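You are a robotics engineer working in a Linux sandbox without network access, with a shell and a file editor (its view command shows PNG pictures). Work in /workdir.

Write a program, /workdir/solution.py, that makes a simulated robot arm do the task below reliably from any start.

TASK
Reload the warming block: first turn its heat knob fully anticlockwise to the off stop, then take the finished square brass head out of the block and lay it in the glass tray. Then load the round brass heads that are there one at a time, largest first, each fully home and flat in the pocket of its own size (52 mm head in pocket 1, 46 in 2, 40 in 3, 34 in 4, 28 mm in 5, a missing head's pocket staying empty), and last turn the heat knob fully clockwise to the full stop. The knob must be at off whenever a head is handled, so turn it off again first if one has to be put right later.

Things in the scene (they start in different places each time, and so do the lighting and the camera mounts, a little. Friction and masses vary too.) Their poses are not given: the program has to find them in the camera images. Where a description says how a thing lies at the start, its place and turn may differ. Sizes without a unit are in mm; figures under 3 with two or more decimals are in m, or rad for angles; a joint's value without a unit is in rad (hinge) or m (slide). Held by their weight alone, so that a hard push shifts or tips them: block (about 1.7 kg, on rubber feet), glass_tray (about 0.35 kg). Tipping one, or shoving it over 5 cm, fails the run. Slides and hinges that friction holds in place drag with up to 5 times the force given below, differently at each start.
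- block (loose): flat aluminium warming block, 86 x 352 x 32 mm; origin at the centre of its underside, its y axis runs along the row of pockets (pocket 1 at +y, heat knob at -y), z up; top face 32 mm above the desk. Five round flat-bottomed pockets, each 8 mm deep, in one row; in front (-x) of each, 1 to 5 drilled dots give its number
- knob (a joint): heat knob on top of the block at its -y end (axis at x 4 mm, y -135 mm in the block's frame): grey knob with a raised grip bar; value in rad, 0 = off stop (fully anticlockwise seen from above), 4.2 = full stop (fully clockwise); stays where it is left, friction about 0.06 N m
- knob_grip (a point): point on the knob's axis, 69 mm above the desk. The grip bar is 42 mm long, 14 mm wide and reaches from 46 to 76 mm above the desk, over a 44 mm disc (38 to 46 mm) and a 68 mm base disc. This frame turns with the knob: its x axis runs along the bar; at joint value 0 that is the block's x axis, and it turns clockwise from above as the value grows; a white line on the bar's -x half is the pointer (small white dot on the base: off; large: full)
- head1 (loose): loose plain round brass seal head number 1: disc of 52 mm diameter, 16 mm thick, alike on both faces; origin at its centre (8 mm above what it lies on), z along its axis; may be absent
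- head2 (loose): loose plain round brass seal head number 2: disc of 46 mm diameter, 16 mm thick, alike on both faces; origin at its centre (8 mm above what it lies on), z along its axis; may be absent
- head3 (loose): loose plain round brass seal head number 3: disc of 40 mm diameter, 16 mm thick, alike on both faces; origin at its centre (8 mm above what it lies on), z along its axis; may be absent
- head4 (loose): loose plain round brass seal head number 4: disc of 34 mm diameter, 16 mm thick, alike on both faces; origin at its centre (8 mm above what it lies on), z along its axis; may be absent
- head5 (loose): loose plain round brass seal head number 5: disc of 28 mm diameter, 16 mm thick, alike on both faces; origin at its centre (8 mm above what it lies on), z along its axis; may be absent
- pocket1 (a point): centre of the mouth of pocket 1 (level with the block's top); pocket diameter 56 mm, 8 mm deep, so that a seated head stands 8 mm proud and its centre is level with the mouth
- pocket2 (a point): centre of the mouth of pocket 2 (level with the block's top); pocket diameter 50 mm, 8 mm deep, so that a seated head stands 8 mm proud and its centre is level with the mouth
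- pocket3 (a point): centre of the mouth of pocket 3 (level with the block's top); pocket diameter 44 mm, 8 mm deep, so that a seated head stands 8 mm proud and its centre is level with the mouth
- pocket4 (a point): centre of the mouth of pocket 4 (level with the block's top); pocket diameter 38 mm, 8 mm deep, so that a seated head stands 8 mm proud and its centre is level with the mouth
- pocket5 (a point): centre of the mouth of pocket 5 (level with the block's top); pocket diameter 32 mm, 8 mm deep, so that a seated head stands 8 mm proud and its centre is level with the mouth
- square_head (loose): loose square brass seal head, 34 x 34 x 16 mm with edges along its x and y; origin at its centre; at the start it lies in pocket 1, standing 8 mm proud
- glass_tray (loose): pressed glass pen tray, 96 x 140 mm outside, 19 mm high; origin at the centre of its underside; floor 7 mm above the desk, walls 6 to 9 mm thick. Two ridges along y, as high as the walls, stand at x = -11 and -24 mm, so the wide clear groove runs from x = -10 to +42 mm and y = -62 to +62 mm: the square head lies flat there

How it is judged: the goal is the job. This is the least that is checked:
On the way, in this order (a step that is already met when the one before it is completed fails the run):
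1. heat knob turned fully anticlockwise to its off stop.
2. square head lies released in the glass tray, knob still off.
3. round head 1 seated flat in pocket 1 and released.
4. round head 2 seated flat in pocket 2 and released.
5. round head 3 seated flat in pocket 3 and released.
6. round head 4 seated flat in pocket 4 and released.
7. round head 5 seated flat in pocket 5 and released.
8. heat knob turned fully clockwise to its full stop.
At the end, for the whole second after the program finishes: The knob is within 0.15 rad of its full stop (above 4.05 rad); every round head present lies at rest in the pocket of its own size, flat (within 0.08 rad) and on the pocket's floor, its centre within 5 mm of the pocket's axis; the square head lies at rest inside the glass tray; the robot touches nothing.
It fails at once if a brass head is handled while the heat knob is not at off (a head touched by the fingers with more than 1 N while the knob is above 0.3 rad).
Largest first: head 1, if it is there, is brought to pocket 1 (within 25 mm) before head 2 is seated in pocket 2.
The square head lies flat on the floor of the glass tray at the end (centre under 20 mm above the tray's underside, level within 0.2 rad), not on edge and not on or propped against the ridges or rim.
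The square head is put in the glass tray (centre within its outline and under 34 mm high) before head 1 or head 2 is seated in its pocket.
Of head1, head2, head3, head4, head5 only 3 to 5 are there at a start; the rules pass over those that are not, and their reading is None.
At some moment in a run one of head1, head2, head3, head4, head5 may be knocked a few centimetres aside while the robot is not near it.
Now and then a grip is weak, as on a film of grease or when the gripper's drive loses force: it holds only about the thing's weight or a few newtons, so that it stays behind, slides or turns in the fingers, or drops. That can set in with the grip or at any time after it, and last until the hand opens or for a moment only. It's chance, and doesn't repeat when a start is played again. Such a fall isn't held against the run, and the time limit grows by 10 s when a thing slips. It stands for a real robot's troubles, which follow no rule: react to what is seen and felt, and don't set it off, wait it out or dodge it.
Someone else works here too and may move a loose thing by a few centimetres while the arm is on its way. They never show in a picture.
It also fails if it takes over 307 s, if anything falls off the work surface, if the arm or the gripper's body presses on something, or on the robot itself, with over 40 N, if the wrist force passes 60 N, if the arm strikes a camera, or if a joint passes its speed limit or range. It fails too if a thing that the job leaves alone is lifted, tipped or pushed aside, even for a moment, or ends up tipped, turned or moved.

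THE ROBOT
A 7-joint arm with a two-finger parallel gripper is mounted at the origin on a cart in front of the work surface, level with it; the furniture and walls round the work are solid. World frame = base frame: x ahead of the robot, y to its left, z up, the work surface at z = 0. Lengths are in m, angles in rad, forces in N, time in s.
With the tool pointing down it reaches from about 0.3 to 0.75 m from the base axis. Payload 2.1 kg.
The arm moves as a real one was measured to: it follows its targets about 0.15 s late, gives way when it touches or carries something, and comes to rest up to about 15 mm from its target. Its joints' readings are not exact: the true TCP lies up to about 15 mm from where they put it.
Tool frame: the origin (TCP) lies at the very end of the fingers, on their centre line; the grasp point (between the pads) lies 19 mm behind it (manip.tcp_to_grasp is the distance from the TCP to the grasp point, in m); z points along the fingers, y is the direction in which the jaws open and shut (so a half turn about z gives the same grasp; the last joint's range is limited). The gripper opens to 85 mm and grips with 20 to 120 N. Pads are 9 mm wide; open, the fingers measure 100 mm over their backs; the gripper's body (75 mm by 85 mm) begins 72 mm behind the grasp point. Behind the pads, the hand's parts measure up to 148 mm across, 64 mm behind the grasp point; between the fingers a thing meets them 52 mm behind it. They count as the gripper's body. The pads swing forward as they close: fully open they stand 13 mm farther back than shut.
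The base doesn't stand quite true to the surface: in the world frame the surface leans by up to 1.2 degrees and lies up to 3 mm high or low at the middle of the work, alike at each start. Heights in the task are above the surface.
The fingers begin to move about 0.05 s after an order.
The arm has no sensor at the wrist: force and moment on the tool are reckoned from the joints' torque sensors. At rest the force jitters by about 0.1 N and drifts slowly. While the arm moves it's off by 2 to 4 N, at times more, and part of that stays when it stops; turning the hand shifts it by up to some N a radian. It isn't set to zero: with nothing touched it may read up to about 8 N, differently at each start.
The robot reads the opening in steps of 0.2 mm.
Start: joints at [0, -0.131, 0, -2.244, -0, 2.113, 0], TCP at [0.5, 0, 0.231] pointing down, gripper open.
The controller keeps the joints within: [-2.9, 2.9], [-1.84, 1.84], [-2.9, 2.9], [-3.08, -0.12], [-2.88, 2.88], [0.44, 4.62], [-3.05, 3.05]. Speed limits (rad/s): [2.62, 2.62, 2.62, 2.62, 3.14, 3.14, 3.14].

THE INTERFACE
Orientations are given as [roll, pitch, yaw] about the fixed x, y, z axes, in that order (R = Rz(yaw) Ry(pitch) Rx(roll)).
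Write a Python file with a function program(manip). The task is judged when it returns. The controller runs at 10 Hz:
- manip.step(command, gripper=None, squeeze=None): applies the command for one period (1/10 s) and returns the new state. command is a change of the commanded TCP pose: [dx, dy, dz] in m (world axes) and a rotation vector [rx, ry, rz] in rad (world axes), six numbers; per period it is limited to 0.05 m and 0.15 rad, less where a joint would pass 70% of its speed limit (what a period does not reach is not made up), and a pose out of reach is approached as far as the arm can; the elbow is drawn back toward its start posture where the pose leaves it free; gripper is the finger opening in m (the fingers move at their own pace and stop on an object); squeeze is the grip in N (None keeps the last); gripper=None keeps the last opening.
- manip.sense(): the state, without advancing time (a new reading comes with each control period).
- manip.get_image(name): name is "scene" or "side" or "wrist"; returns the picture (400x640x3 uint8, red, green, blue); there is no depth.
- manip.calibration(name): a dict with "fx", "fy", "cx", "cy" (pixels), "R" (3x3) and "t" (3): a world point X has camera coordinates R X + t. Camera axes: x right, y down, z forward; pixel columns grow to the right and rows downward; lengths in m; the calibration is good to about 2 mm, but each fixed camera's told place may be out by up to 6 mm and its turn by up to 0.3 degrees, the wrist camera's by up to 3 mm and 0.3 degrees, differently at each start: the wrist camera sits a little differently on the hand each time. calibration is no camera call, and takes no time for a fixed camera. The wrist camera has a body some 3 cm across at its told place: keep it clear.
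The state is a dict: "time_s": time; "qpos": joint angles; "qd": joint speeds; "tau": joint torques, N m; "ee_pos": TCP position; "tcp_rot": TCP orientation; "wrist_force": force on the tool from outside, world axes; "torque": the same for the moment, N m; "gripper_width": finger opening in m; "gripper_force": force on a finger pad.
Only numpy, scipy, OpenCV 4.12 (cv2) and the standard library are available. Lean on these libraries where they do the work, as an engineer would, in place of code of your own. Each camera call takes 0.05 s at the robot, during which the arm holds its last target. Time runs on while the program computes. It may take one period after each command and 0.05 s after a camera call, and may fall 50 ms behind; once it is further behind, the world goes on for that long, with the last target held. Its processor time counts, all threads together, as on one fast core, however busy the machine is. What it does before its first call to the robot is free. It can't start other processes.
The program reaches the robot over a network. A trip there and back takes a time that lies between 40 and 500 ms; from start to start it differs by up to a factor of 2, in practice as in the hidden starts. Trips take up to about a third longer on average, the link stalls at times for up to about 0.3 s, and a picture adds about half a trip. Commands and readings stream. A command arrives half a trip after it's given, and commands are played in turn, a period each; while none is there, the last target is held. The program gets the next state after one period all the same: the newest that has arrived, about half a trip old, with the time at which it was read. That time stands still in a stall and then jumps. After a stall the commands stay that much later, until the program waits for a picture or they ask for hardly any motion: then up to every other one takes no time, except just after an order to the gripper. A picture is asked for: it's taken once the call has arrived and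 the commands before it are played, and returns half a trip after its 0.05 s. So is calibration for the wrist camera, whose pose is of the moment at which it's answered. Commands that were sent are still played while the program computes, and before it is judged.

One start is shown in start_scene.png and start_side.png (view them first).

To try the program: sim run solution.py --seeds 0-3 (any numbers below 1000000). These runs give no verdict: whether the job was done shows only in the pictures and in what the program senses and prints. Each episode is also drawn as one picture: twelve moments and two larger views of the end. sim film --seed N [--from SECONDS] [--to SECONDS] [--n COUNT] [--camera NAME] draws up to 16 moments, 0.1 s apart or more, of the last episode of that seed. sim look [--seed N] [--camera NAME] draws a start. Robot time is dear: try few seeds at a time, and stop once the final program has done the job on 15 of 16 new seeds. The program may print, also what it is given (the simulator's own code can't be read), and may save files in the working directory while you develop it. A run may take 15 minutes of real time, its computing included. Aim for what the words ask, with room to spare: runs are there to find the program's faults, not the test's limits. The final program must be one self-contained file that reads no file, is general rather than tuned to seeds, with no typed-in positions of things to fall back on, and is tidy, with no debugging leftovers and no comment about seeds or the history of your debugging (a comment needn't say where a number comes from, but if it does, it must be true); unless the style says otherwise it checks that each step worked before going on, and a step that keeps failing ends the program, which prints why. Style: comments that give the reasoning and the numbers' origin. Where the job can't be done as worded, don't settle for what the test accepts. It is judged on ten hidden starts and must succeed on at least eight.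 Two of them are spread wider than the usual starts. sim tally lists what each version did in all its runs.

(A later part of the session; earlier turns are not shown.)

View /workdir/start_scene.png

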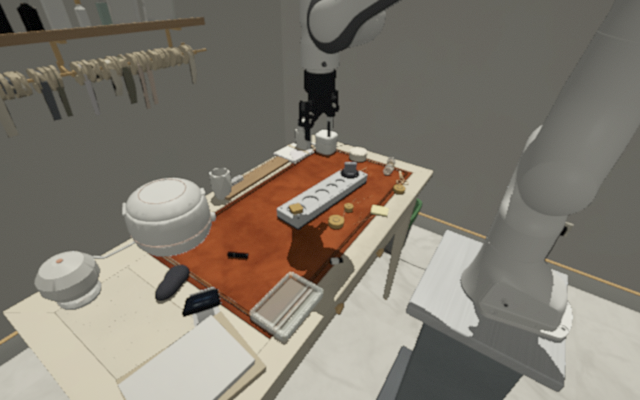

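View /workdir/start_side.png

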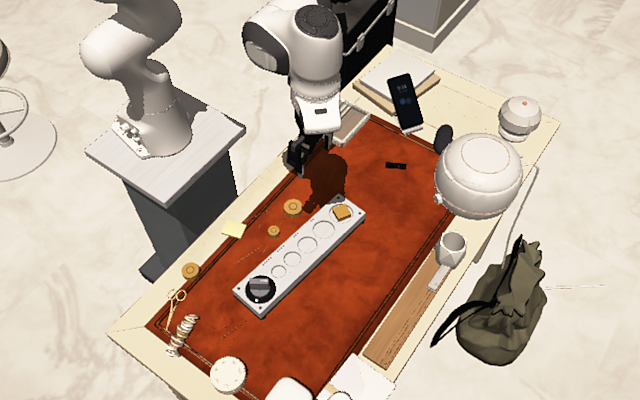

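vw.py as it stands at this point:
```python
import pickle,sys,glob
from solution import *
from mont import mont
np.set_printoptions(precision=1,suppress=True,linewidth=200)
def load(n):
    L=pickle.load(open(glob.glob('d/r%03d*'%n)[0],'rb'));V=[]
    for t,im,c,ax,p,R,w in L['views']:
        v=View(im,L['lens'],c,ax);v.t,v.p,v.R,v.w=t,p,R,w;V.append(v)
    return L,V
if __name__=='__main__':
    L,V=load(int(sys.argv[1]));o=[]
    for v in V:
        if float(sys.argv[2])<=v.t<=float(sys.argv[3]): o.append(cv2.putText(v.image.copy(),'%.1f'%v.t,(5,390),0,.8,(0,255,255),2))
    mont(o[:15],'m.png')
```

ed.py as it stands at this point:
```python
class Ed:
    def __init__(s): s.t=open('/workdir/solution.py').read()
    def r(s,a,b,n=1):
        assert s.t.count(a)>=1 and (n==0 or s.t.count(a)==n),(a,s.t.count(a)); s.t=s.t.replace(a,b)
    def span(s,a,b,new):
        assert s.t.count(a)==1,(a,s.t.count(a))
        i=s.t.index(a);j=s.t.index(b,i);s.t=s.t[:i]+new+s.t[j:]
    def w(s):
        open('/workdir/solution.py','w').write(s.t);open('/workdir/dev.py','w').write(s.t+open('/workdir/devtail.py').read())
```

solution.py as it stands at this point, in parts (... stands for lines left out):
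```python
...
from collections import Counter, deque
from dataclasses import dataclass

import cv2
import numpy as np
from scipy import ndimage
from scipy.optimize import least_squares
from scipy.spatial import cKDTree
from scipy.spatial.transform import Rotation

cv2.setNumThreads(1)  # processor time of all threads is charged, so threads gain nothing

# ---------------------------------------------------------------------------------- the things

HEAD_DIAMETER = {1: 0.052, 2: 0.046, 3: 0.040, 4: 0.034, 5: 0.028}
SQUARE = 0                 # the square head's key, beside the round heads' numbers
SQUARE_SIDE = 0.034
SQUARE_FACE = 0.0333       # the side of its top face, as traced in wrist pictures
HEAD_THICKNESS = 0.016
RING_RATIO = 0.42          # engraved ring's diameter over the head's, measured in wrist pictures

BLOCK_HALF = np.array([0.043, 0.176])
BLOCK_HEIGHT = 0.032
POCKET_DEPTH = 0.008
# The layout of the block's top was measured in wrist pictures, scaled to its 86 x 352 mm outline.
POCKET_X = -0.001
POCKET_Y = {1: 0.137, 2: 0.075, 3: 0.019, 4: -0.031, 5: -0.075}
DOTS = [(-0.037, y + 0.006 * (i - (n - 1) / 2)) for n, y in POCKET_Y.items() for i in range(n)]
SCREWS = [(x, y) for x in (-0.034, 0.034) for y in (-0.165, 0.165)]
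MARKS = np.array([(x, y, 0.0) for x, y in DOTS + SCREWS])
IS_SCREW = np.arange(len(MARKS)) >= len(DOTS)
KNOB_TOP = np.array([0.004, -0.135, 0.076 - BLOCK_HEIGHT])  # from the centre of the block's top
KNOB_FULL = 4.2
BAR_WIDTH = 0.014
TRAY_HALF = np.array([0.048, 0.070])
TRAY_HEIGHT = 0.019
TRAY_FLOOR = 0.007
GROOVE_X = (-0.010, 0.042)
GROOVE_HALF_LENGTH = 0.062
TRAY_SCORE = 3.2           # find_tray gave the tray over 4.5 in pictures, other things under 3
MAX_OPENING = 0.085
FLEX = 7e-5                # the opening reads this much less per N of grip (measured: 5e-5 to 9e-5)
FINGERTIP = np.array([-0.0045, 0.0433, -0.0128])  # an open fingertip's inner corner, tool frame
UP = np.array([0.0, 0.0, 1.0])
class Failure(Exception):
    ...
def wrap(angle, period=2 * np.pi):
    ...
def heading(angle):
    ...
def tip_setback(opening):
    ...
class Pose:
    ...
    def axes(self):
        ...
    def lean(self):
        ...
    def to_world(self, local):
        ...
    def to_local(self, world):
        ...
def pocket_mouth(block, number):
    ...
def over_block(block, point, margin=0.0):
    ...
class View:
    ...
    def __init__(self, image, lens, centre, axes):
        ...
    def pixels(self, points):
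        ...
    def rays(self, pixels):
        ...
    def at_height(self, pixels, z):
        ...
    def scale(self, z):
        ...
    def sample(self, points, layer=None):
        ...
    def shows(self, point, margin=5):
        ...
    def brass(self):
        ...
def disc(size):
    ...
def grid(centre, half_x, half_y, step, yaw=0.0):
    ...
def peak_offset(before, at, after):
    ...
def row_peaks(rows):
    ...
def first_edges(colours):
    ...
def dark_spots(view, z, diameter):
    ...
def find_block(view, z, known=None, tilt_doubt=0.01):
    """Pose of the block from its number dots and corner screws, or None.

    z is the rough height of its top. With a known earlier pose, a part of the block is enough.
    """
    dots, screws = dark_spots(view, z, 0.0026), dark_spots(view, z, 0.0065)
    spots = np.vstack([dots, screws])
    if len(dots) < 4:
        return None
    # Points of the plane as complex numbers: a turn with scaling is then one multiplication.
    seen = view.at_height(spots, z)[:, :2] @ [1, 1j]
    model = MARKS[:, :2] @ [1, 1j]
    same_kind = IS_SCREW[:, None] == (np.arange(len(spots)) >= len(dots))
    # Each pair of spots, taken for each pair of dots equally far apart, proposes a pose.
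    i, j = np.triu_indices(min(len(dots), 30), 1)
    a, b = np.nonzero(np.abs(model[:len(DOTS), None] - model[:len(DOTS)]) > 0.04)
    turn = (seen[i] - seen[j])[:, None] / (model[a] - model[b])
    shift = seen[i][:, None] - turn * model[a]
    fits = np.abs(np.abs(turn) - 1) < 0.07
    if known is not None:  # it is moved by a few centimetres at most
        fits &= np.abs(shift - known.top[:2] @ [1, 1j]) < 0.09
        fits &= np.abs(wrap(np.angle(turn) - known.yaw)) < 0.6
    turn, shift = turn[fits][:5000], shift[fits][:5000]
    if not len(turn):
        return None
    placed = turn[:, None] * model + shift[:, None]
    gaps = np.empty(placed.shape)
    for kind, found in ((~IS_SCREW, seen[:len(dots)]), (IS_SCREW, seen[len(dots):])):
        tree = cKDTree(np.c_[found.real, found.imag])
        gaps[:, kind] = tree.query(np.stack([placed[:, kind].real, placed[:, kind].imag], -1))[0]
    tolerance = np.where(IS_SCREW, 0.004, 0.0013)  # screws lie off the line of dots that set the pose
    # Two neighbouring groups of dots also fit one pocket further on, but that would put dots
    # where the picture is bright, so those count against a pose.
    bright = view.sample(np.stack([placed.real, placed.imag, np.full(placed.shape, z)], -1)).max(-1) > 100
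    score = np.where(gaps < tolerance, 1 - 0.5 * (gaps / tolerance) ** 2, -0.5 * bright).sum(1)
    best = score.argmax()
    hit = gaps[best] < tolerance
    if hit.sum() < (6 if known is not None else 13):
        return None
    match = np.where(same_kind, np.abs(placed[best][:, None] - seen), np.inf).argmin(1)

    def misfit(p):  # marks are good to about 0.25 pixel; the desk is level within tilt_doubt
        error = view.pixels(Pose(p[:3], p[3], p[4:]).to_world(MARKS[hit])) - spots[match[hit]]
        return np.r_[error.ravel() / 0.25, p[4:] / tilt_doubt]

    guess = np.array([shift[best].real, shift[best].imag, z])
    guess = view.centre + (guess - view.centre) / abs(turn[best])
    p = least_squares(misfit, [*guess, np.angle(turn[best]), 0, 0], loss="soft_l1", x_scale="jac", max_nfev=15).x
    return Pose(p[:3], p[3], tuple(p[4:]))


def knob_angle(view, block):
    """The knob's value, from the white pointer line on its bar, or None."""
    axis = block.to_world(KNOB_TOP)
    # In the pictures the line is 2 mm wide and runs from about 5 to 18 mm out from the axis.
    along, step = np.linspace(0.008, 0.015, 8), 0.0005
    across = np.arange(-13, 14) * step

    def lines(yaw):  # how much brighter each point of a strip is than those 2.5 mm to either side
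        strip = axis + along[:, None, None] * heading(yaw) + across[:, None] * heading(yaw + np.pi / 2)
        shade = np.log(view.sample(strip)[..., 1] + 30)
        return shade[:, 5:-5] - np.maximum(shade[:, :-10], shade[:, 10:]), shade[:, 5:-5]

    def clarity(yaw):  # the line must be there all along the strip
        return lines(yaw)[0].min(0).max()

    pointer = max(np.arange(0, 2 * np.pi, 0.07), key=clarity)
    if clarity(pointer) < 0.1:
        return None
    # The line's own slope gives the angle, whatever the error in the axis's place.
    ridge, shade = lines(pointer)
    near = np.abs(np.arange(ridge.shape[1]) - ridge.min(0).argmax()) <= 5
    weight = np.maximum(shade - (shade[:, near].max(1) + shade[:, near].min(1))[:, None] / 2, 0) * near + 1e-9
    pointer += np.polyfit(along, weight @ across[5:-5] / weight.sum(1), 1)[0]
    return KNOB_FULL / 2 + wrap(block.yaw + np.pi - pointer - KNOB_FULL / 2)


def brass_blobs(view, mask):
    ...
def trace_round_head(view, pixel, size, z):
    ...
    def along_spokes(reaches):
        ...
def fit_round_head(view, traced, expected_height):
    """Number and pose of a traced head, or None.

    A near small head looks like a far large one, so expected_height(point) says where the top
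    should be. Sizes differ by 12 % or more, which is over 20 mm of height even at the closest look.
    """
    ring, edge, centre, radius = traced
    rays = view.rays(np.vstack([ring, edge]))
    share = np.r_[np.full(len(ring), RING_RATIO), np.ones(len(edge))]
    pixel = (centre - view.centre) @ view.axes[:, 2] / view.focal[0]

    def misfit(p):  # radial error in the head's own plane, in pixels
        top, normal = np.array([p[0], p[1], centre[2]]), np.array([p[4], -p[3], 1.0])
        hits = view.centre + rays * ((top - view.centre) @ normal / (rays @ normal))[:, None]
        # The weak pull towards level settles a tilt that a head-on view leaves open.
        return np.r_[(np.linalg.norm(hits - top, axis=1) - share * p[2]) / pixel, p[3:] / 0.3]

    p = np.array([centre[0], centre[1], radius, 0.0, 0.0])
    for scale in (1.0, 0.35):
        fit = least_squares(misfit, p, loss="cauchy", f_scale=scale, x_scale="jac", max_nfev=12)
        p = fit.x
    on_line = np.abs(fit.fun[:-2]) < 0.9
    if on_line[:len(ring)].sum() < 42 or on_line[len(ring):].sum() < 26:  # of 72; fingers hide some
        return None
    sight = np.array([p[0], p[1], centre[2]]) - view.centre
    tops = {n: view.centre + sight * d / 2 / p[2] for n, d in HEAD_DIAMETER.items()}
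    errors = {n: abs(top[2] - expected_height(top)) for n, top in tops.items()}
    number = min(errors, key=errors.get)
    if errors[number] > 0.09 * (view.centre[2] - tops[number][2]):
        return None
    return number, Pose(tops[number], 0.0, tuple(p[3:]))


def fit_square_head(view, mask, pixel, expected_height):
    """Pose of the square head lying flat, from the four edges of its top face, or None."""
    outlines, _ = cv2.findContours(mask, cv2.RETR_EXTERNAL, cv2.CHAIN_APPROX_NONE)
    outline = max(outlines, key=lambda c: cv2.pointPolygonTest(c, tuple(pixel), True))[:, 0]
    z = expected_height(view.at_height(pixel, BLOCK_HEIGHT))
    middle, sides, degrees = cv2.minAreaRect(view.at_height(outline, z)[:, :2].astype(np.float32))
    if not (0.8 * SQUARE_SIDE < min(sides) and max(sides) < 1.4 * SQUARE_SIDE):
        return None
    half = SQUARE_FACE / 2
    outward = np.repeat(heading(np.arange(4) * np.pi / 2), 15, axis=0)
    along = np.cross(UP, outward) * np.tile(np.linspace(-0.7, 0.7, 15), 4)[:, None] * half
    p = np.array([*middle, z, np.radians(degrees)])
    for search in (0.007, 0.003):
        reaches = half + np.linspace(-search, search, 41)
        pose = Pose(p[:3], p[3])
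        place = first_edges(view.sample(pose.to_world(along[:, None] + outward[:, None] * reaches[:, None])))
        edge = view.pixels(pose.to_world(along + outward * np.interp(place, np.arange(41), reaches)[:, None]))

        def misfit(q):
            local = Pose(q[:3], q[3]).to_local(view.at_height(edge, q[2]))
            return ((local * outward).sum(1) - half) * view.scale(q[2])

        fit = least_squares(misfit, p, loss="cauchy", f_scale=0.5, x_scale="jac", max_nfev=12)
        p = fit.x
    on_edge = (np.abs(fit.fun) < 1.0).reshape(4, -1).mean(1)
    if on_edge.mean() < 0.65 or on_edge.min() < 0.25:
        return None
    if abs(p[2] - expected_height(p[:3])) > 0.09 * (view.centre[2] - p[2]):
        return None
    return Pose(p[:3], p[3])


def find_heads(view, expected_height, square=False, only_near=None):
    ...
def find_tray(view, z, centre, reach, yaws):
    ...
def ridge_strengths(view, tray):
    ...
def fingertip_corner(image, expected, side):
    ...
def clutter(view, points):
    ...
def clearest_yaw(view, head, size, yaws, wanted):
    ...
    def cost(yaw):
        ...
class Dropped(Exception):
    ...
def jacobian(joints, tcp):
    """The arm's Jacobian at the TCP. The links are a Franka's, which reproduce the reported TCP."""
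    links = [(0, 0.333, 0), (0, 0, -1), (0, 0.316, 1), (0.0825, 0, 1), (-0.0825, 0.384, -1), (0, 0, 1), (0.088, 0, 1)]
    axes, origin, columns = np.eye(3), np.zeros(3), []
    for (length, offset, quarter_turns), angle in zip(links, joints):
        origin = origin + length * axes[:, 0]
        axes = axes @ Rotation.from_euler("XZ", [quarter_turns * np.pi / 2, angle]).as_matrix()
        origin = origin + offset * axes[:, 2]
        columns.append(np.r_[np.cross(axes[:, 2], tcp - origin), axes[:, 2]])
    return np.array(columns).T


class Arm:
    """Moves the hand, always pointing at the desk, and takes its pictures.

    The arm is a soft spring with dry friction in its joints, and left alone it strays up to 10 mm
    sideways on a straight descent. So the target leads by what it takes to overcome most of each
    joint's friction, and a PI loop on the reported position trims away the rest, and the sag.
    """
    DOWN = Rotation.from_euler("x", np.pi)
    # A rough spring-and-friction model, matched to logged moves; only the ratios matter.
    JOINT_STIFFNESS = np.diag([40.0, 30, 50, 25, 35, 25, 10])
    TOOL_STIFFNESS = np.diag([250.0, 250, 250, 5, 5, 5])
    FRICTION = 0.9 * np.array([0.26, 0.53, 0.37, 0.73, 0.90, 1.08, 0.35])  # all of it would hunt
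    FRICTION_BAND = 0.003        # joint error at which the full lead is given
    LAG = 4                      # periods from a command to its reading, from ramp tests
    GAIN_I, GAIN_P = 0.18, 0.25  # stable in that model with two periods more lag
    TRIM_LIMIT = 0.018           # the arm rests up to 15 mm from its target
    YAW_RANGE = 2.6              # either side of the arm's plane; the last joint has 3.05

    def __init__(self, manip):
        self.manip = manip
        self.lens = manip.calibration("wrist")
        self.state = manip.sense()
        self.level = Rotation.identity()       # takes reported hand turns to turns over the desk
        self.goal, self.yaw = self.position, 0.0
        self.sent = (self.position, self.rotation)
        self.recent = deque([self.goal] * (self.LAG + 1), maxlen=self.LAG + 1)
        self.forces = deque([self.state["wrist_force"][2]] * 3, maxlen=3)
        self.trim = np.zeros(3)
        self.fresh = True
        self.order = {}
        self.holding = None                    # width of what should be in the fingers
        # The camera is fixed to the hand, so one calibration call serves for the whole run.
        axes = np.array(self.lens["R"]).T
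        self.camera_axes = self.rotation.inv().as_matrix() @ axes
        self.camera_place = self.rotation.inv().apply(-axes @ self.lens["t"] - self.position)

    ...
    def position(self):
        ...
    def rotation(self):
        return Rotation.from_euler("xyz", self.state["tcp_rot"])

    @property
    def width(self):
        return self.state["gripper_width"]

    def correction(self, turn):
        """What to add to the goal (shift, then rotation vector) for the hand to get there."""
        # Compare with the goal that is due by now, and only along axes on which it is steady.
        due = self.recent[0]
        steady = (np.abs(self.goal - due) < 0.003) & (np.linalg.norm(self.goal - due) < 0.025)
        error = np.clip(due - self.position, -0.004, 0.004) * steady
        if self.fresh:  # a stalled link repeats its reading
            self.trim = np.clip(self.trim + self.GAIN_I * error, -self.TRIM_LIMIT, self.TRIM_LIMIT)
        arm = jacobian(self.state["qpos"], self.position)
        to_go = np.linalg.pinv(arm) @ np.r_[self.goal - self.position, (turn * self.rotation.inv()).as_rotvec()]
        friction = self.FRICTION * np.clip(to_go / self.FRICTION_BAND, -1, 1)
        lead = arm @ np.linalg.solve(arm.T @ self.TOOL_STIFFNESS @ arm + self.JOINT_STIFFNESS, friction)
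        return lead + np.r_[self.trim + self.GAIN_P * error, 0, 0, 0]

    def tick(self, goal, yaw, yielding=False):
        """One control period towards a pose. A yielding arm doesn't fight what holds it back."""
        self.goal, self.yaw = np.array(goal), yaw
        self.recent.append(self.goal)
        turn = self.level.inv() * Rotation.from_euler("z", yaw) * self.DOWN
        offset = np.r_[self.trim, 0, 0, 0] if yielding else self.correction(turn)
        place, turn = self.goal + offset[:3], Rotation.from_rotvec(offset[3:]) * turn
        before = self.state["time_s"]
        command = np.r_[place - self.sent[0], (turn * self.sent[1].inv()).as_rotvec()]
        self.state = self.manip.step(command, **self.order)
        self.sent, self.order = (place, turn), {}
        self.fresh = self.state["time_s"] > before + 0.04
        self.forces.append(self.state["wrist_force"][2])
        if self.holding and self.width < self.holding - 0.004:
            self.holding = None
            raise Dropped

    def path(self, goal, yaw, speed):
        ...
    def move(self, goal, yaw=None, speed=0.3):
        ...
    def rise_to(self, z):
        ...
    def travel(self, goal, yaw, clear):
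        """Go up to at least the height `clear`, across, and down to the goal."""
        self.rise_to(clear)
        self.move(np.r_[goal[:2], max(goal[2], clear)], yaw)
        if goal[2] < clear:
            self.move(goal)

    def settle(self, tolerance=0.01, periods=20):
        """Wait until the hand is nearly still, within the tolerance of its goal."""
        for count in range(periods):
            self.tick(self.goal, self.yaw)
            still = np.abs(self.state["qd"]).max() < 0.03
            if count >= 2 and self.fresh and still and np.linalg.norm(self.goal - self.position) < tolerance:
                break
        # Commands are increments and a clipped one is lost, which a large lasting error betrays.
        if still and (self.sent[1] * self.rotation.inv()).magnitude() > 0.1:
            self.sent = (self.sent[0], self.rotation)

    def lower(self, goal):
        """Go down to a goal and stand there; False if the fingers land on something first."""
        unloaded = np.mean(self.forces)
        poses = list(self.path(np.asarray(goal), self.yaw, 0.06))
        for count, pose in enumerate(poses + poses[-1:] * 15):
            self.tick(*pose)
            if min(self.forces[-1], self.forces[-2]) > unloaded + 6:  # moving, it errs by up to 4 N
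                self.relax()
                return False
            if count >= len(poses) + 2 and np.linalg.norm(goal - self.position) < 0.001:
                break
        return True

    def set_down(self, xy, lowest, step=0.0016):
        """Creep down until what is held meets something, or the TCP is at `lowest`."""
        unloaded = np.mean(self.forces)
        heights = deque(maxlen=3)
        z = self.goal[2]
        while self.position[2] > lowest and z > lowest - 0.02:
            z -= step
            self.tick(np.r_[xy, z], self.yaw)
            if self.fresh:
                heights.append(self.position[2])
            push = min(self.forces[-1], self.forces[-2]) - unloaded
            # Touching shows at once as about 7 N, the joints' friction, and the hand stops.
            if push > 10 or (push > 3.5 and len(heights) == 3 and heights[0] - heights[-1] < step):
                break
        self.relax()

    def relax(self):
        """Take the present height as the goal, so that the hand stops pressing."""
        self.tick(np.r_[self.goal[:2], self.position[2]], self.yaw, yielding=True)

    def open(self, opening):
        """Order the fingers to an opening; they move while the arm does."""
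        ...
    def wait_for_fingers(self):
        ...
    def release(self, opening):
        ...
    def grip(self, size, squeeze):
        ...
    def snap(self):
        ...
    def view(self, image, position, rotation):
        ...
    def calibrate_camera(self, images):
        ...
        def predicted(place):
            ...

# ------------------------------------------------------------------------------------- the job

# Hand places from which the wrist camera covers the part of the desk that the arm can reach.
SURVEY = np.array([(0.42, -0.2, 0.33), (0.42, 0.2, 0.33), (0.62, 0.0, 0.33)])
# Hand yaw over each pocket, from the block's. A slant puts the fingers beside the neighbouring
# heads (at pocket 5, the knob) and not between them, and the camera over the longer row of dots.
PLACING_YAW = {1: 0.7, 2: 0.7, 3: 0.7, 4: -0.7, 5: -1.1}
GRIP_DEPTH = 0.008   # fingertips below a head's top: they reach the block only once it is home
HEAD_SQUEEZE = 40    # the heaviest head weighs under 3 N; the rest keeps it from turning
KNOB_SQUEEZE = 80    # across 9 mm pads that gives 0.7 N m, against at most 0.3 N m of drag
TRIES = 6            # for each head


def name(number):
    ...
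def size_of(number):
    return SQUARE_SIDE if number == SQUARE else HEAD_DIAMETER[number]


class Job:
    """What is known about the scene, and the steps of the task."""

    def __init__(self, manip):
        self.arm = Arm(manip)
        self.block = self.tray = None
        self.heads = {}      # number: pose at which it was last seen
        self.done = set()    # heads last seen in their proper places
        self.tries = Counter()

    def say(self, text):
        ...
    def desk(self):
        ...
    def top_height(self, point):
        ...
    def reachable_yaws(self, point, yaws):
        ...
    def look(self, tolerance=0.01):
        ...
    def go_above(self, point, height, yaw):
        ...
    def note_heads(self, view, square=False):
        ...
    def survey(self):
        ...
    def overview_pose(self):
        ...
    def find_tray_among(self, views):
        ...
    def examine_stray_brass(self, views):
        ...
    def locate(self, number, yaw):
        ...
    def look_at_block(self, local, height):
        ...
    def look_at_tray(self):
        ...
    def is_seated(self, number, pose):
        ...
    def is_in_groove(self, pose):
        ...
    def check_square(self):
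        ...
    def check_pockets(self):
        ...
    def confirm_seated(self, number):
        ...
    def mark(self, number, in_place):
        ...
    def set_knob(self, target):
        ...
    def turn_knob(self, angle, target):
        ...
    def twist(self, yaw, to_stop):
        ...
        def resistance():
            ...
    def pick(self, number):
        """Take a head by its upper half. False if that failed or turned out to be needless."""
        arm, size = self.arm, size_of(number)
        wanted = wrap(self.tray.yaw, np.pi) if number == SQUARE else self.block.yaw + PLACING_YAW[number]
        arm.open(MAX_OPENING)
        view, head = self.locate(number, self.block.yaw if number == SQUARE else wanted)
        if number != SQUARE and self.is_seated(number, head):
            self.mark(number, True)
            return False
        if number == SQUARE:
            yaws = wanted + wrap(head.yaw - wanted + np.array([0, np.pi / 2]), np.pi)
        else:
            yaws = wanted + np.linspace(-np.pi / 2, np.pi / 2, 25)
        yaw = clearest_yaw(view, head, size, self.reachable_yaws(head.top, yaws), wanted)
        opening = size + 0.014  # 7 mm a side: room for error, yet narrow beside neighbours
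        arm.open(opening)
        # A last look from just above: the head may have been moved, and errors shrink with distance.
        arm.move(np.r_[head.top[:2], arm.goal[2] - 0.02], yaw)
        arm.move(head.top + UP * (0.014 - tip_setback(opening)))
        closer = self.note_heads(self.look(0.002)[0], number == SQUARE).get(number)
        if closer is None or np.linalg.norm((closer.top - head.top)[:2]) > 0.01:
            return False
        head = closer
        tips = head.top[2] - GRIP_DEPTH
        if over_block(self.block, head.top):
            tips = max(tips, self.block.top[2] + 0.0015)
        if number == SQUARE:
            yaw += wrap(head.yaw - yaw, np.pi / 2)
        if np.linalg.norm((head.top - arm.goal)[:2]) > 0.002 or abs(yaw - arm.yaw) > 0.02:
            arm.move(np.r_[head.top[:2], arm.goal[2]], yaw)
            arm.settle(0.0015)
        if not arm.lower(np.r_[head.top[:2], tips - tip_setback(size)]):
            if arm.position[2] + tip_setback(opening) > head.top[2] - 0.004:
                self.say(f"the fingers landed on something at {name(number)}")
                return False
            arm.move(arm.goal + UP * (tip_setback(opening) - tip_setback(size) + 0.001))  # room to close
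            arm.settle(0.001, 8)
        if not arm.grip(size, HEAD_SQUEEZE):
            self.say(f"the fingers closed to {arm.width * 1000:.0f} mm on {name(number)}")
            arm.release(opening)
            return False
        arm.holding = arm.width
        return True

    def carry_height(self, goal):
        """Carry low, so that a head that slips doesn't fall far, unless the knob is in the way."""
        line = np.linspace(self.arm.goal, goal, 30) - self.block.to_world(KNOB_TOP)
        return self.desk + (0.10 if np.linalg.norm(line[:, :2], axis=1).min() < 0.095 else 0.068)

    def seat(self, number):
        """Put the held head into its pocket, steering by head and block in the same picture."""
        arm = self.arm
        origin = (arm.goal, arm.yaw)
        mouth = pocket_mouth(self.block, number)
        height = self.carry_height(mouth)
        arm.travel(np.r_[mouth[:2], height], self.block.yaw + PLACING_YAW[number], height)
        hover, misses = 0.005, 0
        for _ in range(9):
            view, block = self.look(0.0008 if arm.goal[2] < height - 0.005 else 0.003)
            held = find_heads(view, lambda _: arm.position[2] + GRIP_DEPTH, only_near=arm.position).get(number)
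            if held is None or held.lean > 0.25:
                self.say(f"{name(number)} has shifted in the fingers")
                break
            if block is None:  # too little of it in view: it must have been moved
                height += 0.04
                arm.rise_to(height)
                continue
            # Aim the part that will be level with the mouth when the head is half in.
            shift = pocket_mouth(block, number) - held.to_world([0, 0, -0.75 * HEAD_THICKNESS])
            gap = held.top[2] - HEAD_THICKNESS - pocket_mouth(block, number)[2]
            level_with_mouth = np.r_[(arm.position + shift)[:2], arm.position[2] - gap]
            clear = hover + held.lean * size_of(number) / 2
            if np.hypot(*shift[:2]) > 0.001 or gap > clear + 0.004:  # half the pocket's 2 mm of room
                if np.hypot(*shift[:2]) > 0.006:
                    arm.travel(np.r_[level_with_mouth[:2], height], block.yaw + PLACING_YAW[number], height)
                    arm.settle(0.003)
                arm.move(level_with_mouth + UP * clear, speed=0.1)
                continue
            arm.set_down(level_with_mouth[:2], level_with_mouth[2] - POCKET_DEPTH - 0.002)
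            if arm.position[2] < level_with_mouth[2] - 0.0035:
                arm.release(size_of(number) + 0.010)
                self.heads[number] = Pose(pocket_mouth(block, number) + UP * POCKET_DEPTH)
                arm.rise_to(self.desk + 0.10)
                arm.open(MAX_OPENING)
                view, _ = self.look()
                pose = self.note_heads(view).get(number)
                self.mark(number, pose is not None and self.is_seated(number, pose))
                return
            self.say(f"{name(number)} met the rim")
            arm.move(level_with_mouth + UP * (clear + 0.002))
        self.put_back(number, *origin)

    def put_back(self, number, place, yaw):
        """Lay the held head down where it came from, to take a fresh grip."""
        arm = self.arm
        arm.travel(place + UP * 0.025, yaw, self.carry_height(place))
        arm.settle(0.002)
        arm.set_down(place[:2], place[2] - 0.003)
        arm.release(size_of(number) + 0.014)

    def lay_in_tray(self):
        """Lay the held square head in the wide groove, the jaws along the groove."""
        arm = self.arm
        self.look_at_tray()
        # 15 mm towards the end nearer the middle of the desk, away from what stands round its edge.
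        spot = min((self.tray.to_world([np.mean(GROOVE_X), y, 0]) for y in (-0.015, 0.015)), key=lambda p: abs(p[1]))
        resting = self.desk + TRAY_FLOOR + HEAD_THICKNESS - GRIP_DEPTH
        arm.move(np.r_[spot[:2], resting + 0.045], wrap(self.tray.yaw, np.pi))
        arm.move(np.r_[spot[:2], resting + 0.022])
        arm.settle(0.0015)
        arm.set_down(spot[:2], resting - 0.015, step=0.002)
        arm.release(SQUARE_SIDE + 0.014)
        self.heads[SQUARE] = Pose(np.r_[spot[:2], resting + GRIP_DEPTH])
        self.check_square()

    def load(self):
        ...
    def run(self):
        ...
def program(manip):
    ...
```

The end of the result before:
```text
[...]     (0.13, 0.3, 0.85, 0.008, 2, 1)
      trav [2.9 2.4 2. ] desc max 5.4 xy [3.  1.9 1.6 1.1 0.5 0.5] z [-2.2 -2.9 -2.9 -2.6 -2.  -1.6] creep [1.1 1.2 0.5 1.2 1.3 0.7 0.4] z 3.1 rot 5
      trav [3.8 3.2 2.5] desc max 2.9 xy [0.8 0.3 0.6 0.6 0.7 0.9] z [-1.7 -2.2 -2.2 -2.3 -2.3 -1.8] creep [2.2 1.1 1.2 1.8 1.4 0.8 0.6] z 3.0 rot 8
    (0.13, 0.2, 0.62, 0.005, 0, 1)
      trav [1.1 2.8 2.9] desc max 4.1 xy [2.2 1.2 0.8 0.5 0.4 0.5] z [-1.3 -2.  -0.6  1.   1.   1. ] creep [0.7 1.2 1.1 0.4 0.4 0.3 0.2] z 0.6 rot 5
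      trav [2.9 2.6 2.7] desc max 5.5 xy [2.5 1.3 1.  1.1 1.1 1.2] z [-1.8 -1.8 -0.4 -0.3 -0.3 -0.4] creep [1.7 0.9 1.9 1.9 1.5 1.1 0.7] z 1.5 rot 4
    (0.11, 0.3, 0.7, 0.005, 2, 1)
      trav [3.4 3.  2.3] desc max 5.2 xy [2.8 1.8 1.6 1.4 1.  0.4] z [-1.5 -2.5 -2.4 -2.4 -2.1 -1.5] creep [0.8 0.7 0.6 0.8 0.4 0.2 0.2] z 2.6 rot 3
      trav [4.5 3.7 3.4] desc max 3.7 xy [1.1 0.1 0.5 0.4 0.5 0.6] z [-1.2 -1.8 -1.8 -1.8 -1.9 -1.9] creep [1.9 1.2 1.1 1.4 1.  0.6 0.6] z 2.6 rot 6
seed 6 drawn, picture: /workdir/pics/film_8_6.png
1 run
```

```bash
cd /workdir; cat > kn.py <<'E'
from vw import *
o=[]
for r in map(int,sys.argv[1:]):
  L,V=load(r);B=None
  for v in V[5:]:
    B=find_block(v,B.top[2] if B else .044,B) or B
    if B and np.linalg.norm((B.to_world(KNOB_TOP)-v.p)[:2])<.045 and v.w>.08:
        a=knob_angle(v,B);im=v.sample(grid(B.to_world(KNOB_TOP),.03,.03,.0002,B.yaw));im=(255*(np.clip(im,0,255)/255)**.6).astype('u1')
        o.append(cv2.putText(im,'%d %.0f: %s'%(r,v.t,None if a is None else round(a,2)),(5,20),0,.7,(0,255,255),2))
mont(o,'m.png',6)
E
python3 kn.py 0 1 2
```

View /workdir/m.png

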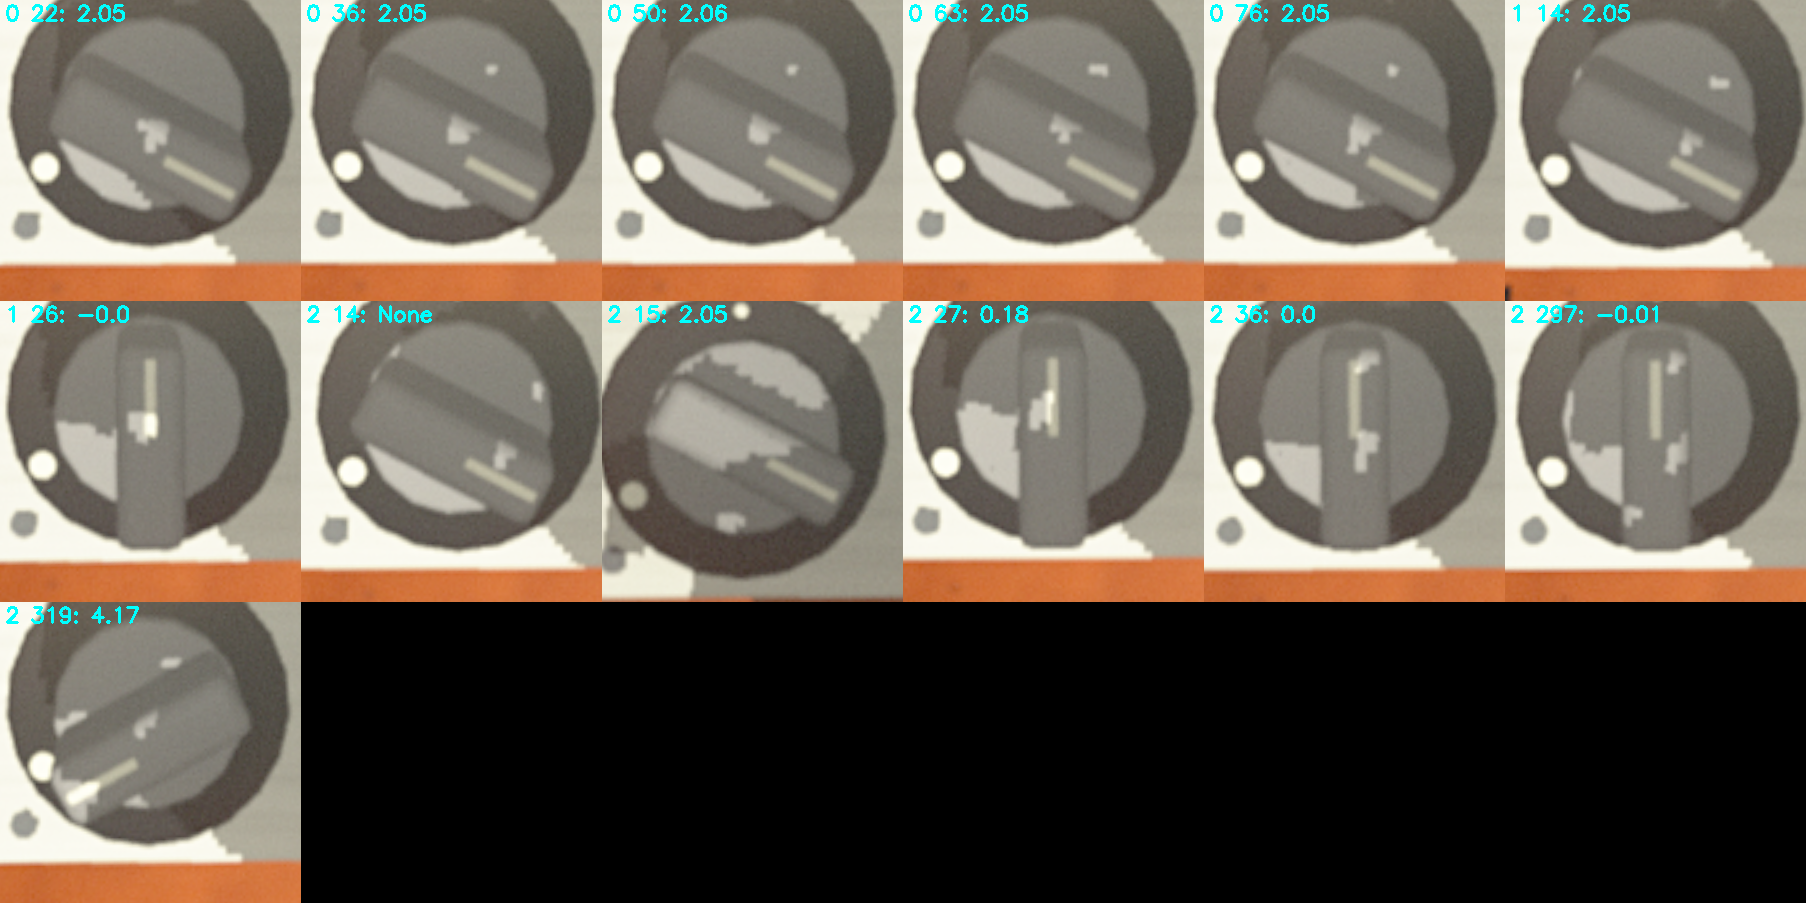

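```bash
cd /workdir; python3 - <<'E'
from ed import Ed
e=Ed()
e.span("    # In the pictures the line is 2 mm wide","    return KNOB_FULL / 2 + wrap",'''    # In the pictures the line is 2 mm wide and runs from 3 to 18 mm out from the axis.
    along = np.linspace(0.0045, 0.0165, 17)
    across = np.arange(-12, 13) * 0.0005

    def strip(yaw):  # log brightness across the strip, and 2 mm to its left and right
        points = axis + along[:, None, None] * heading(yaw) + across[:, None] * heading(yaw + np.pi / 2)
        shade = np.log(view.sample(points)[..., 1] + 30)
        return shade[:, 4:-4], shade[:, :-8], shade[:, 8:]

    def clarity(yaw):  # for each offset; specks of light spoil some of the rows, so take a quantile
        shade, left, right = strip(yaw)
        return np.percentile(shade - np.maximum(left, right), 35, axis=0)

    pointer = max(np.arange(0, 2 * np.pi, 0.07), key=lambda yaw: clarity(yaw).max())
    if clarity(pointer).max() < 0.12:
        return None
    # The line's own slope gives the angle, whatever the error in the axis's place.
    shade, left, right = strip(pointer)
    k = np.clip(clarity(pointer).argmax(), 4, shade.shape[1] - 5)
    ground = np.maximum(left[:, k], right[:, k])
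    clean = (np.abs(left[:, k] - right[:, k]) < 0.15) & (shade[:, k] > ground + 0.1)
    if clean.sum() < 7:
        return None
    weight = np.maximum(shade[clean, k - 4:k + 5] - (shade[clean, k] + ground[clean])[:, None] / 2, 0)
    pointer += theilslopes(weight @ across[k:k + 9] / weight.sum(1), along[clean])[0]
''')
e.r("from scipy.spatial.transform import Rotation\n","from scipy.spatial.transform import Rotation\nfrom scipy.stats import theilslopes\n")
# chamfer
e.r("SQUARE_FACE = 0.0333       # the side of its top face, as traced in wrist pictures\n","")
e.r("RING_RATIO = 0.42 ","EDGE_INSET = 0.00035       # how far inside its size a top face is traced, measured on seated heads\nRING_RATIO = 0.42 ")
e.r("half = SQUARE_FACE / 2","half = SQUARE_SIDE / 2 - EDGE_INSET")
e.r("sight * d / 2 / p[2]","sight * (d / 2 - EDGE_INSET) / p[2]")
# block tracking
e.r('''    if len(dots) < 4:
        return None''','''    if len(dots) < 2:
        return None''')
e.r('''    if not len(turn):
        return None
''','''    if known is not None:  # for views with few marks: the known pose, shifted onto any one spot
        unturned = np.exp(1j * known.yaw)
        shifts = (seen - unturned * model[:, None])[same_kind]
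        shifts = shifts[np.abs(shifts - known.top[:2] @ [1, 1j]) < 0.005]
        turn, shift = np.r_[turn, np.full(len(shifts), unturned)], np.r_[shift, shifts]
    if not len(turn):
        return None
''')
e.r('''    if hit.sum() < (6 if known is not None else 13):
        return None
''','''    stayed = known is not None and np.abs(placed[best] - known.to_world(MARKS)[:, :2] @ [1, 1j])[hit].max(initial=0) < 0.005
    needed = 13 if known is None else 4 if stayed else 7
    if hit.sum() < needed or np.ptp(MARKS[hit, 1]) < 0.04:
        return None
''')
# controller
e.span("    The arm is a soft spring with","    def __init__(self, manip):\n        self.manip",'''    The arm is a soft spring with dry friction in its joints, and left alone it strays up to 10 mm
    sideways on a straight descent. So the target leads by what it takes to overcome most of each
    joint's friction, and a PI loop on the reported position trims away the rest, and the sag.
    The lead follows the planned motion: fed from the error instead, it would hunt.
    """
    DOWN = Rotation.from_euler("x", np.pi)
    # Springs in the joints and near the flange, and joint friction, matched to logged moves.
    JOINT_STIFFNESS = np.diag([40.0, 30, 50, 25, 35, 25, 10])
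    FLANGE_STIFFNESS = np.diag([500.0, 500, 500, 11, 11, 11])
    FLANGE_HEIGHT = 0.16
    FRICTION = 0.75 * np.array([0.4, 1.0, 0.45, 0.8, 0.8, 0.95, 0.5])  # less than all, as it varies
    FRICTION_BAND = 0.005        # planned joint travel over which the lead builds up
    LAG = 4                      # periods from a command to its reading, from ramp tests
    GAIN_I, GAIN_P = 0.13, 0.3   # stable in that model with the extra lag that follows a stall
    TRIM_LIMIT = 0.018           # the arm rests up to 15 mm from its target
    YAW_RANGE = 2.6              # either side of the arm's plane; the last joint has 3.05

''')
e.r("        self.trim = np.zeros(3)\n","        self.trim = np.zeros(3)\n        self.sliding = np.zeros(7)             # -1 to 1: the way each joint was last sent\n        self.speed = 0.0                       # of the TCP\n")
e.span("    def correction(self, turn):","        place, turn = self.goal + offset",'''    def correction(self, planned):
        """What to add to the goal (shift, then rotation vector), given this period's planned step."""
        # Compare with the goal that is due by now, and only along axes on which it is steady.
        due = self.recent[0]
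        steady = (np.abs(self.goal - due) < 0.003) & (np.linalg.norm(self.goal - due) < 0.025)
        error = np.clip(due - self.position, -0.004, 0.004) * steady
        if self.fresh:  # a stalled link repeats its reading
            self.trim = np.clip(self.trim + self.GAIN_I * error, -self.TRIM_LIMIT, self.TRIM_LIMIT)
        tool, flange = (jacobian(self.state["qpos"], self.position + UP * h) for h in (0, self.FLANGE_HEIGHT))
        self.sliding = np.clip(self.sliding + np.linalg.pinv(tool) @ planned / self.FRICTION_BAND, -1, 1)
        stiffness = flange.T @ self.FLANGE_STIFFNESS @ flange + self.JOINT_STIFFNESS
        lead = tool @ np.linalg.solve(stiffness, self.FRICTION * self.sliding)
        return lead + np.r_[self.trim + self.GAIN_P * error, 0, 0, 0]

    def tick(self, goal, yaw, yielding=False):
        """One control period towards a pose. A yielding arm doesn't fight what holds it back."""
        planned = np.r_[goal - self.goal, 0, 0, yaw - self.yaw]
        self.goal, self.yaw = np.array(goal), yaw
        self.recent.append(self.goal)
        turn = self.level.inv() * Rotation.from_euler("z", yaw) * self.DOWN
        if yielding:
            self.sliding[:] = 0
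        offset = np.r_[self.trim, 0, 0, 0] if yielding else self.correction(planned)
''')
e.r('''        before = self.state["time_s"]
''','''        then, there = self.state["time_s"], self.position
''')
e.r('''        self.fresh = self.state["time_s"] > before + 0.04
''','''        self.fresh = self.state["time_s"] > then + 0.04
        if self.fresh:
            self.speed = np.linalg.norm(self.position - there) / (self.state["time_s"] - then)
''')
e.r('''still = np.abs(self.state["qd"]).max() < 0.03''','''still = self.speed < 0.006 and np.abs(self.state["qd"]).max() < 0.07''')
e.r('''            if count >= 2 and self.fresh and still and np.linalg.norm(self.goal - self.position) < tolerance:
                break''','''            if count >= 2 and self.fresh and still and self.is_within(tolerance):
                break''')
e.r('''    def settle(self''','''    def is_within(self, tolerance):
        """Whether the hand is this near its goal; in height, which matters less, 1.5 mm more."""
        error = self.goal - self.position
        return np.hypot(*error[:2]) < tolerance and abs(error[2]) < tolerance + 0.0015

    def settle(self''')
e.r("if count >= len(poses) + 2 and np.linalg.norm(goal - self.position) < 0.001:","if count >= len(poses) + 2 and self.speed < 0.01 and self.is_within(0.0012):")
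e.r("self.path(np.asarray(goal), self.yaw, 0.06)","self.path(np.asarray(goal), self.yaw, 0.04)")
e.span("    def set_down(self","    def relax(self",'''    def set_down(self, xy, lowest, aim_until=np.inf):
        """Creep down until what is held meets something, or the TCP is at `lowest`.

        Above the height aim_until, the descent slows while the hand is off its line.
        """
        unloaded, step = np.mean(self.forces), 0.0016
        heights = deque(maxlen=3)
        z = self.goal[2]
        while self.position[2] > lowest and z > lowest - 0.02:
            aiming = self.position[2] > aim_until
            off_line = np.linalg.norm(xy - self.position[:2])
            z -= np.interp(off_line, [0.0007, 0.0015], [0.0011, 0.0002]) if aiming else step
            self.tick(np.r_[xy, z], self.yaw)
            if self.fresh:
                heights.append(self.position[2])
            push = min(self.forces[-1], self.forces[-2]) - unloaded
            # Touching shows at once as some 7 N, the joints' friction, and the hand stops.
            if push > 10 or (push > 4 and len(heights) == 3 and heights[0] - heights[-1] < step / 2):
                break
        self.relax()

''')
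e.r("GRIP_DEPTH = 0.008 ","GRIP_DEPTH = 0.007 ")
e.r("PLACING_YAW = {1: 0.7,","PLACING_YAW = {1: 0.5,")
e.span("    def seat(self, number):","    def put_back",'''    def look_at_held(self, number, tolerance):
        """(pose of the held head, pose of the block) from one picture; either may be None."""
        view, block = self.look(tolerance)
        tcp = self.arm.position
        return find_heads(view, lambda _: tcp[2] + GRIP_DEPTH + 0.002, only_near=tcp).get(number), block

    def seat(self, number):
        """Put the held head into its pocket, steering by head and block in the same picture."""
        arm = self.arm
        origin = (arm.goal, arm.yaw)
        mouth = pocket_mouth(self.block, number)
        height = self.carry_height(mouth)
        arm.travel(np.r_[mouth[:2], height], self.block.yaw + PLACING_YAW[number], height)
        tolerance, unseen = 0.004, 0
        for _ in range(8):
            held, block = self.look_at_held(number, tolerance)
            if held is None or held.lean > 0.3:
                unseen += 1
                if unseen == 2:
                    break
                continue
            if block is None:  # too little of it in view: it must have been moved
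                height = min(height + 0.05, self.desk + 0.2)
                arm.rise_to(height)
                continue
            mouth = pocket_mouth(block, number)
            # If the head leans in the fingers, it is its lower half that has to pass the rim.
            shift = (mouth - held.to_world([0, 0, -0.7 * HEAD_THICKNESS]))[:2]
            gap = held.top[2] - HEAD_THICKNESS - mouth[2]
            entry = np.r_[arm.position[:2] + shift, arm.position[2] - gap]  # TCP as the head enters
            hover = 0.007 + held.lean * size_of(number) / 2
            if np.hypot(*shift) > 0.008:
                arm.travel(np.r_[entry[:2], height], block.yaw + PLACING_YAW[number], height)
            elif np.hypot(*shift) > 0.002 or gap > hover + 0.005:  # less is made up on the way in
                arm.move(entry + UP * hover, speed=0.08)
                tolerance = 0.0012
            elif self.insert(number, entry, hover):
                arm.release(size_of(number) + 0.010)
                self.heads[number] = Pose(mouth + UP * POCKET_DEPTH)
                arm.rise_to(self.desk + 0.10)
                arm.open(MAX_OPENING)
                pose = self.note_heads(self.look()[0]).get(number)
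                self.mark(number, pose is not None and self.is_seated(number, pose))
                return
        self.say(f"{name(number)} cannot be lined up in this grip")
        self.put_back(number, *origin)

    def insert(self, number, entry, hover):
        """Lower the lined-up head into the pocket; if it won't go in, lift it clear again."""
        arm = self.arm
        floor = entry[2] - POCKET_DEPTH - 0.002
        arm.set_down(entry[:2], floor, aim_until=entry[2] + 0.001)
        for _ in range(2):
            if arm.position[2] > entry[2] - 0.003:
                self.say(f"{name(number)} met the rim")
                arm.move(entry + UP * (hover + 0.002), speed=0.08)
                return False
            held, _ = self.look_at_held(number, 0.01)
            if held is None or held.lean < 0.08:
                break
            # One side has caught on the rim and the head has swivelled: draw that side off it.
            self.say(f"{name(number)} leans on the rim")
            downhill = held.axes[:2, 2] / np.linalg.norm(held.axes[:2, 2])
            arm.move(np.r_[arm.position[:2] + 0.003 * downhill, arm.position[2] + 0.002])
            arm.settle(0.0015, 10)
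            arm.set_down(arm.goal[:2], floor)
        return True

''')
e.r("arm.set_down(spot[:2], resting - 0.015, step=0.002)","arm.set_down(spot[:2], resting - 0.015)")
e.r('''        arm.move(np.r_[head.top[:2], arm.goal[2] - 0.02], yaw)
        arm.move(head.top + UP * (0.014 - tip_setback(opening)))
''','''        if abs(yaw - arm.yaw) > 0.2 or np.linalg.norm((head.top - arm.goal)[:2]) > 0.015:
            arm.move(np.r_[head.top[:2], arm.goal[2]], yaw)
        arm.move(head.top + UP * (0.015 - tip_setback(opening)), yaw, speed=0.12)
''')
e.w()
E
python3 kn.py 0 1 2; python3 - <<'E'
from vw import *
L,V=load(2);B=None
for v in V[5:]:
    b=find_block(v,B.top[2] if B else .044,B);B=b or B
    if b and np.linalg.norm((B.to_world(KNOB_TOP)-v.p)[:2])<.045 and v.w>.08: print('knob',knob_angle(v,B))
    if 60<v.t<100 or v.t>255: print(v.t,b and (b.to_world([0,.137 if v.t<100 else -.075,0])*1e3,round(b.yaw,3),np.array(b.tilt)*1e3))
E
time sim run dev.py --seeds 6
```

```text
knob 2.06611230751792
knob 2.053481167792438
knob -0.009811108377309363
knob -0.009323979165943186
66.8667 (array([594.2,  86.7,  43. ]), np.float64(0.129), array([1.9, 0.2]))
69.625 (array([589.8,  84.4,  39.7]), np.float64(0.129), array([5.6, 0.3]))
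72.7917 (array([594.7,  86.8,  41.4]), np.float64(0.133), array([22.2,  6.8]))
77.6167 (array([594.5,  86.4,  42.4]), np.float64(0.131), array([4., 2.]))
80.775 (array([589.3,  86.6,  40.2]), np.float64(0.129), array([2. , 0.2]))
84.6083 None
87.375 (array([591.4,  87.3,  42.5]), np.float64(0.128), array([4.6, 0.4]))
90.925 (array([594.5,  86.4,  42.4]), np.float64(0.131), array([4.6, 1.6]))
94.2 (array([593.4,  88. ,  44.4]), np.float64(0.126), array([3. , 0.3]))
262.3583 (array([ 619.8, -124.8,   47.4]), np.float64(0.131), array([-10.3,  -1. ]))
266.4833 (array([ 618.2, -125.5,   45.5]), np.float64(0.132), array([8.7, 0.9]))
268.85 (array([ 621.7, -126.3,   48.3]), np.float64(0.132), array([-14.6,  -1.1]))
270.9667 (array([ 618.5, -125.7,   44.7]), np.float64(0.132), array([-10.5,  -1. ]))
273.45 (array([ 620.3, -126. ,   45.7]), np.float64(0.132), array([-13.1,  -1.1]))
275.2167 (array([ 618.6, -125.6,   44.6]), np.float64(0.132), array([-18.8,  -1.2]))
276.7917 (array([ 618.3, -125.5,   45. ]), np.float64(0.132), array([16.7,  1.1]))
277.4583 (array([ 618.6, -125.6,   44.9]), np.float64(0.131), array([-13.5,  -1.1]))
280.525 (array([ 614.7, -124.9,   43.1]), np.float64(0.13), array([-5.1, -0.8]))
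281.2917 (array([ 617.4, -125.5,   45.5]), np.float64(0.129), array([-14.2,  -2.1]))
284.625 (array([ 620.7, -125.7,   45.6]), np.float64(0.131), array([-15.8,  -1.1]))
291.1333 (array([ 615.4, -124. ,   43.9]), np.float64(0.13), array([-0.9, -4.4]))
294.6917 (array([ 616.6, -127.4,   44.9]), np.float64(0.127), array([-1.8, -1.6]))
knob -0.008783934012952521
296.8417 (array([ 612.6, -129.7,   43.3]), np.float64(0.125), array([-2.1, -0.7]))
knob 4.1928961194747245
319.3167 (array([ 612.3, -129.4,   45.5]), np.float64(0.106), array([-3. , -0.5]))
324.1917 None
seed 6: ran (178.81 s, 1.34 s of it while the program computed)
  peaks (forces smoothed over 0.04 s; joint_speed as a share of its limit): {'wrist_N': 14.63, 'joint_speed': 0.39}; upsets: ['head1 knocked at 19.8 s']
  printed:
    cam True [-1.   0.1  1.5]
     11.5 s  found the block, the tray and heads [1, 2, 3, 4, 5]
     14.2 s  the knob is at 1.55 rad
          grip t=19.7 size 14 w 10.2 f 80 [ 1.8  1.1 -0.2]
     25.2 s  the knob is at -0.00 rad
          grip t=31.3 size 34 w 30.7 f 40 [ 0.3 -0.   1. ]
          set_down t=38.6 from 34.4 to 14.4 above lowest [0.2 0. ]
          groove [ 18.1 -13.3  -9.3] 0.0
     41.6 s  the square head is in its place
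          grip t=48.7 size 52 w 48.5 f 42 [ 0.3 -0.1  1.6]
          held t=51.8 1 [ 0.3  0.1 -8.4] [ 6.3 -0.1] to pocket [ -1.   -1.  -42.4]
          held t=54.0 1 [ 0.1  0.2 -8.5] [-1.1 11.7] to pocket [  1.3  -0.4 -22.3]
          set_down t=56.3 from 16.3 to 1.4 above lowest [-0.3  0.2]
          held t=57.0 1 [ 0.3  0.1 -8.2] [-4.1  1.4] to pocket [-2.2 -0.1 -8.8]
          seated? 1 [2.1 0.  0.3] [-13.1  25.2]
     59.4 s  head 1 is in its place
          grip t=69.4 size 46 w 42.6 f 40 [0.2 0.  1.8]
          held t=73.4 2 [ 0.1  0.1 -7.7] [-23.7  20.2] to pocket [ -0.8  -0.7 -40.6]
          held t=74.5 2 [ 0.3  0.1 -7.3] [-30.4  15.8] to pocket [  0.3  -0.4 -20.6]
          set_down t=76.8 from 14.6 to -2.1 above lowest [-0.1 -0.7]
          held t=77.3 2 [ -0.4   0.1 -11.8] [-8.2  9.7] to pocket [-0.5  0.4 -8.7]
          seated? 2 [ 0.8 -0.3  0. ] [-14.5   9.5]
     79.3 s  head 2 is in its place
          grip t=84.8 size 40 w 36.4 f 40 [1.1 1.3 2.7]
          held t=88.2 3 [-0.2  0.2 -6.3] [20.8 27.1] to pocket [ -1.   -1.2 -39. ]
          held t=89.2 3 [-0.1  0.1 -5.9] [ 5.  16.8] to pocket [  0.4  -0.3 -21.1]
          set_down t=91.3 from 15.1 to 1.2 above lowest [0.  0.8]
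          held t=91.8 3 [-0.1  0.1 -5.9] [ 5.4 20.2] to pocket [-0.2 -1.2 -7.4]
          seated? 3 [-0.1  1.2 -0.2] [-2.1 20.4]
     93.9 s  head 3 is in its place
          grip t=104.1 size 34 w 30.7 f 40 [ 0.4 -0.2  0.8]
          held t=107.2 4 [ 0.4  0.2 -7.1] [26.6 17.9] to pocket [  0.2  -0.4 -38.9]
          held t=109.8 4 [ 0.6  0.1 -6.6] [15.6 25.5] to pocket [ -1.7   1.7 -22.3]
          held t=112.0 4 [ 0.5  0.1 -6.7] [16.2 22.8] to pocket [ -0.9   0.6 -23.3]
          set_down t=115.0 from 17.3 to 6.5 above lowest [-0.9  0.1]
          held t=115.9 4 [ 0.6  0.2 -6.6] [ 9.5 29.7] to pocket [ -3.1   0.8 -11.8]
          seated? 4 [ 1.4  0.3 -0.5] [  5.3 -13.1]
    117.7 s  head 4 is in its place
          grip t=126.0 size 28 w 24.2 f 39 [ 0.3 -0.2  2. ]
          held t=128.8 5 [ 0.8  0.2 -5.4] [-2.3 18.5] to pocket [ -4.7   0.9 -68. ]
          held t=130.6 5 [ 0.6  0.3 -5.8] [ 4.7 47.1] to pocket [  2.2  -1.3 -22.6]
          held t=131.7 5 [ 1.5 -0.  -3.5] [ 0.2 -2.7] to pocket [ -2.1   0.6 -21.9]
          held t=133.4 5 [ 1.4 -0.  -3.6] [-4.3 11.2] to pocket [ -0.9   0.1 -22.7]
          set_down t=135.6 from 16.7 to 7.1 above lowest [-1.9  0.5]
    135.6 s  head 5 met the rim
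          held t=137.6 5 [ 1.3  0.  -4. ] [9.6 7.3] to pocket [ -1.1  -0.2 -25.4]
          set_down t=140.6 from 19.4 to -0.0 above lowest [-0.1 -0. ]
          held t=141.0 5 [ 0.8  0.2 -5.4] [-12.9  35.9] to pocket [ 0.9 -0.3 -7.9]
          seated? 5 [-0.7  0.2 -1. ] [-19.7  16.7]
    143.0 s  head 5 is in its place
    147.1 s  the knob is at 0.00 rad
          grip t=150.5 size 14 w 9.9 f 80 [ 0.9 -0.5  1.2]
          grip t=160.4 size 14 w 10.1 f 80 [ 2.  -0.8  1.1]
    167.3 s  the knob is at 4.20 rad
          groove [ 19.1 -12.9 -12.3] -0.01
    171.6 s  the square head is in its place
          seated? 4 [ 1.3  0.4 -0.4] [-14.5  -3.7]
    177.3 s  head 4 is in its place
    177.3 s  finished
    level [25.8 33.6 -0. ]
    d/r003.pkl.863
seed 6 drawn, picture: /workdir/pics/film_9_6.png
1 run

real	4m3.324s
user	0m0.027s
sys	0m0.017s
```

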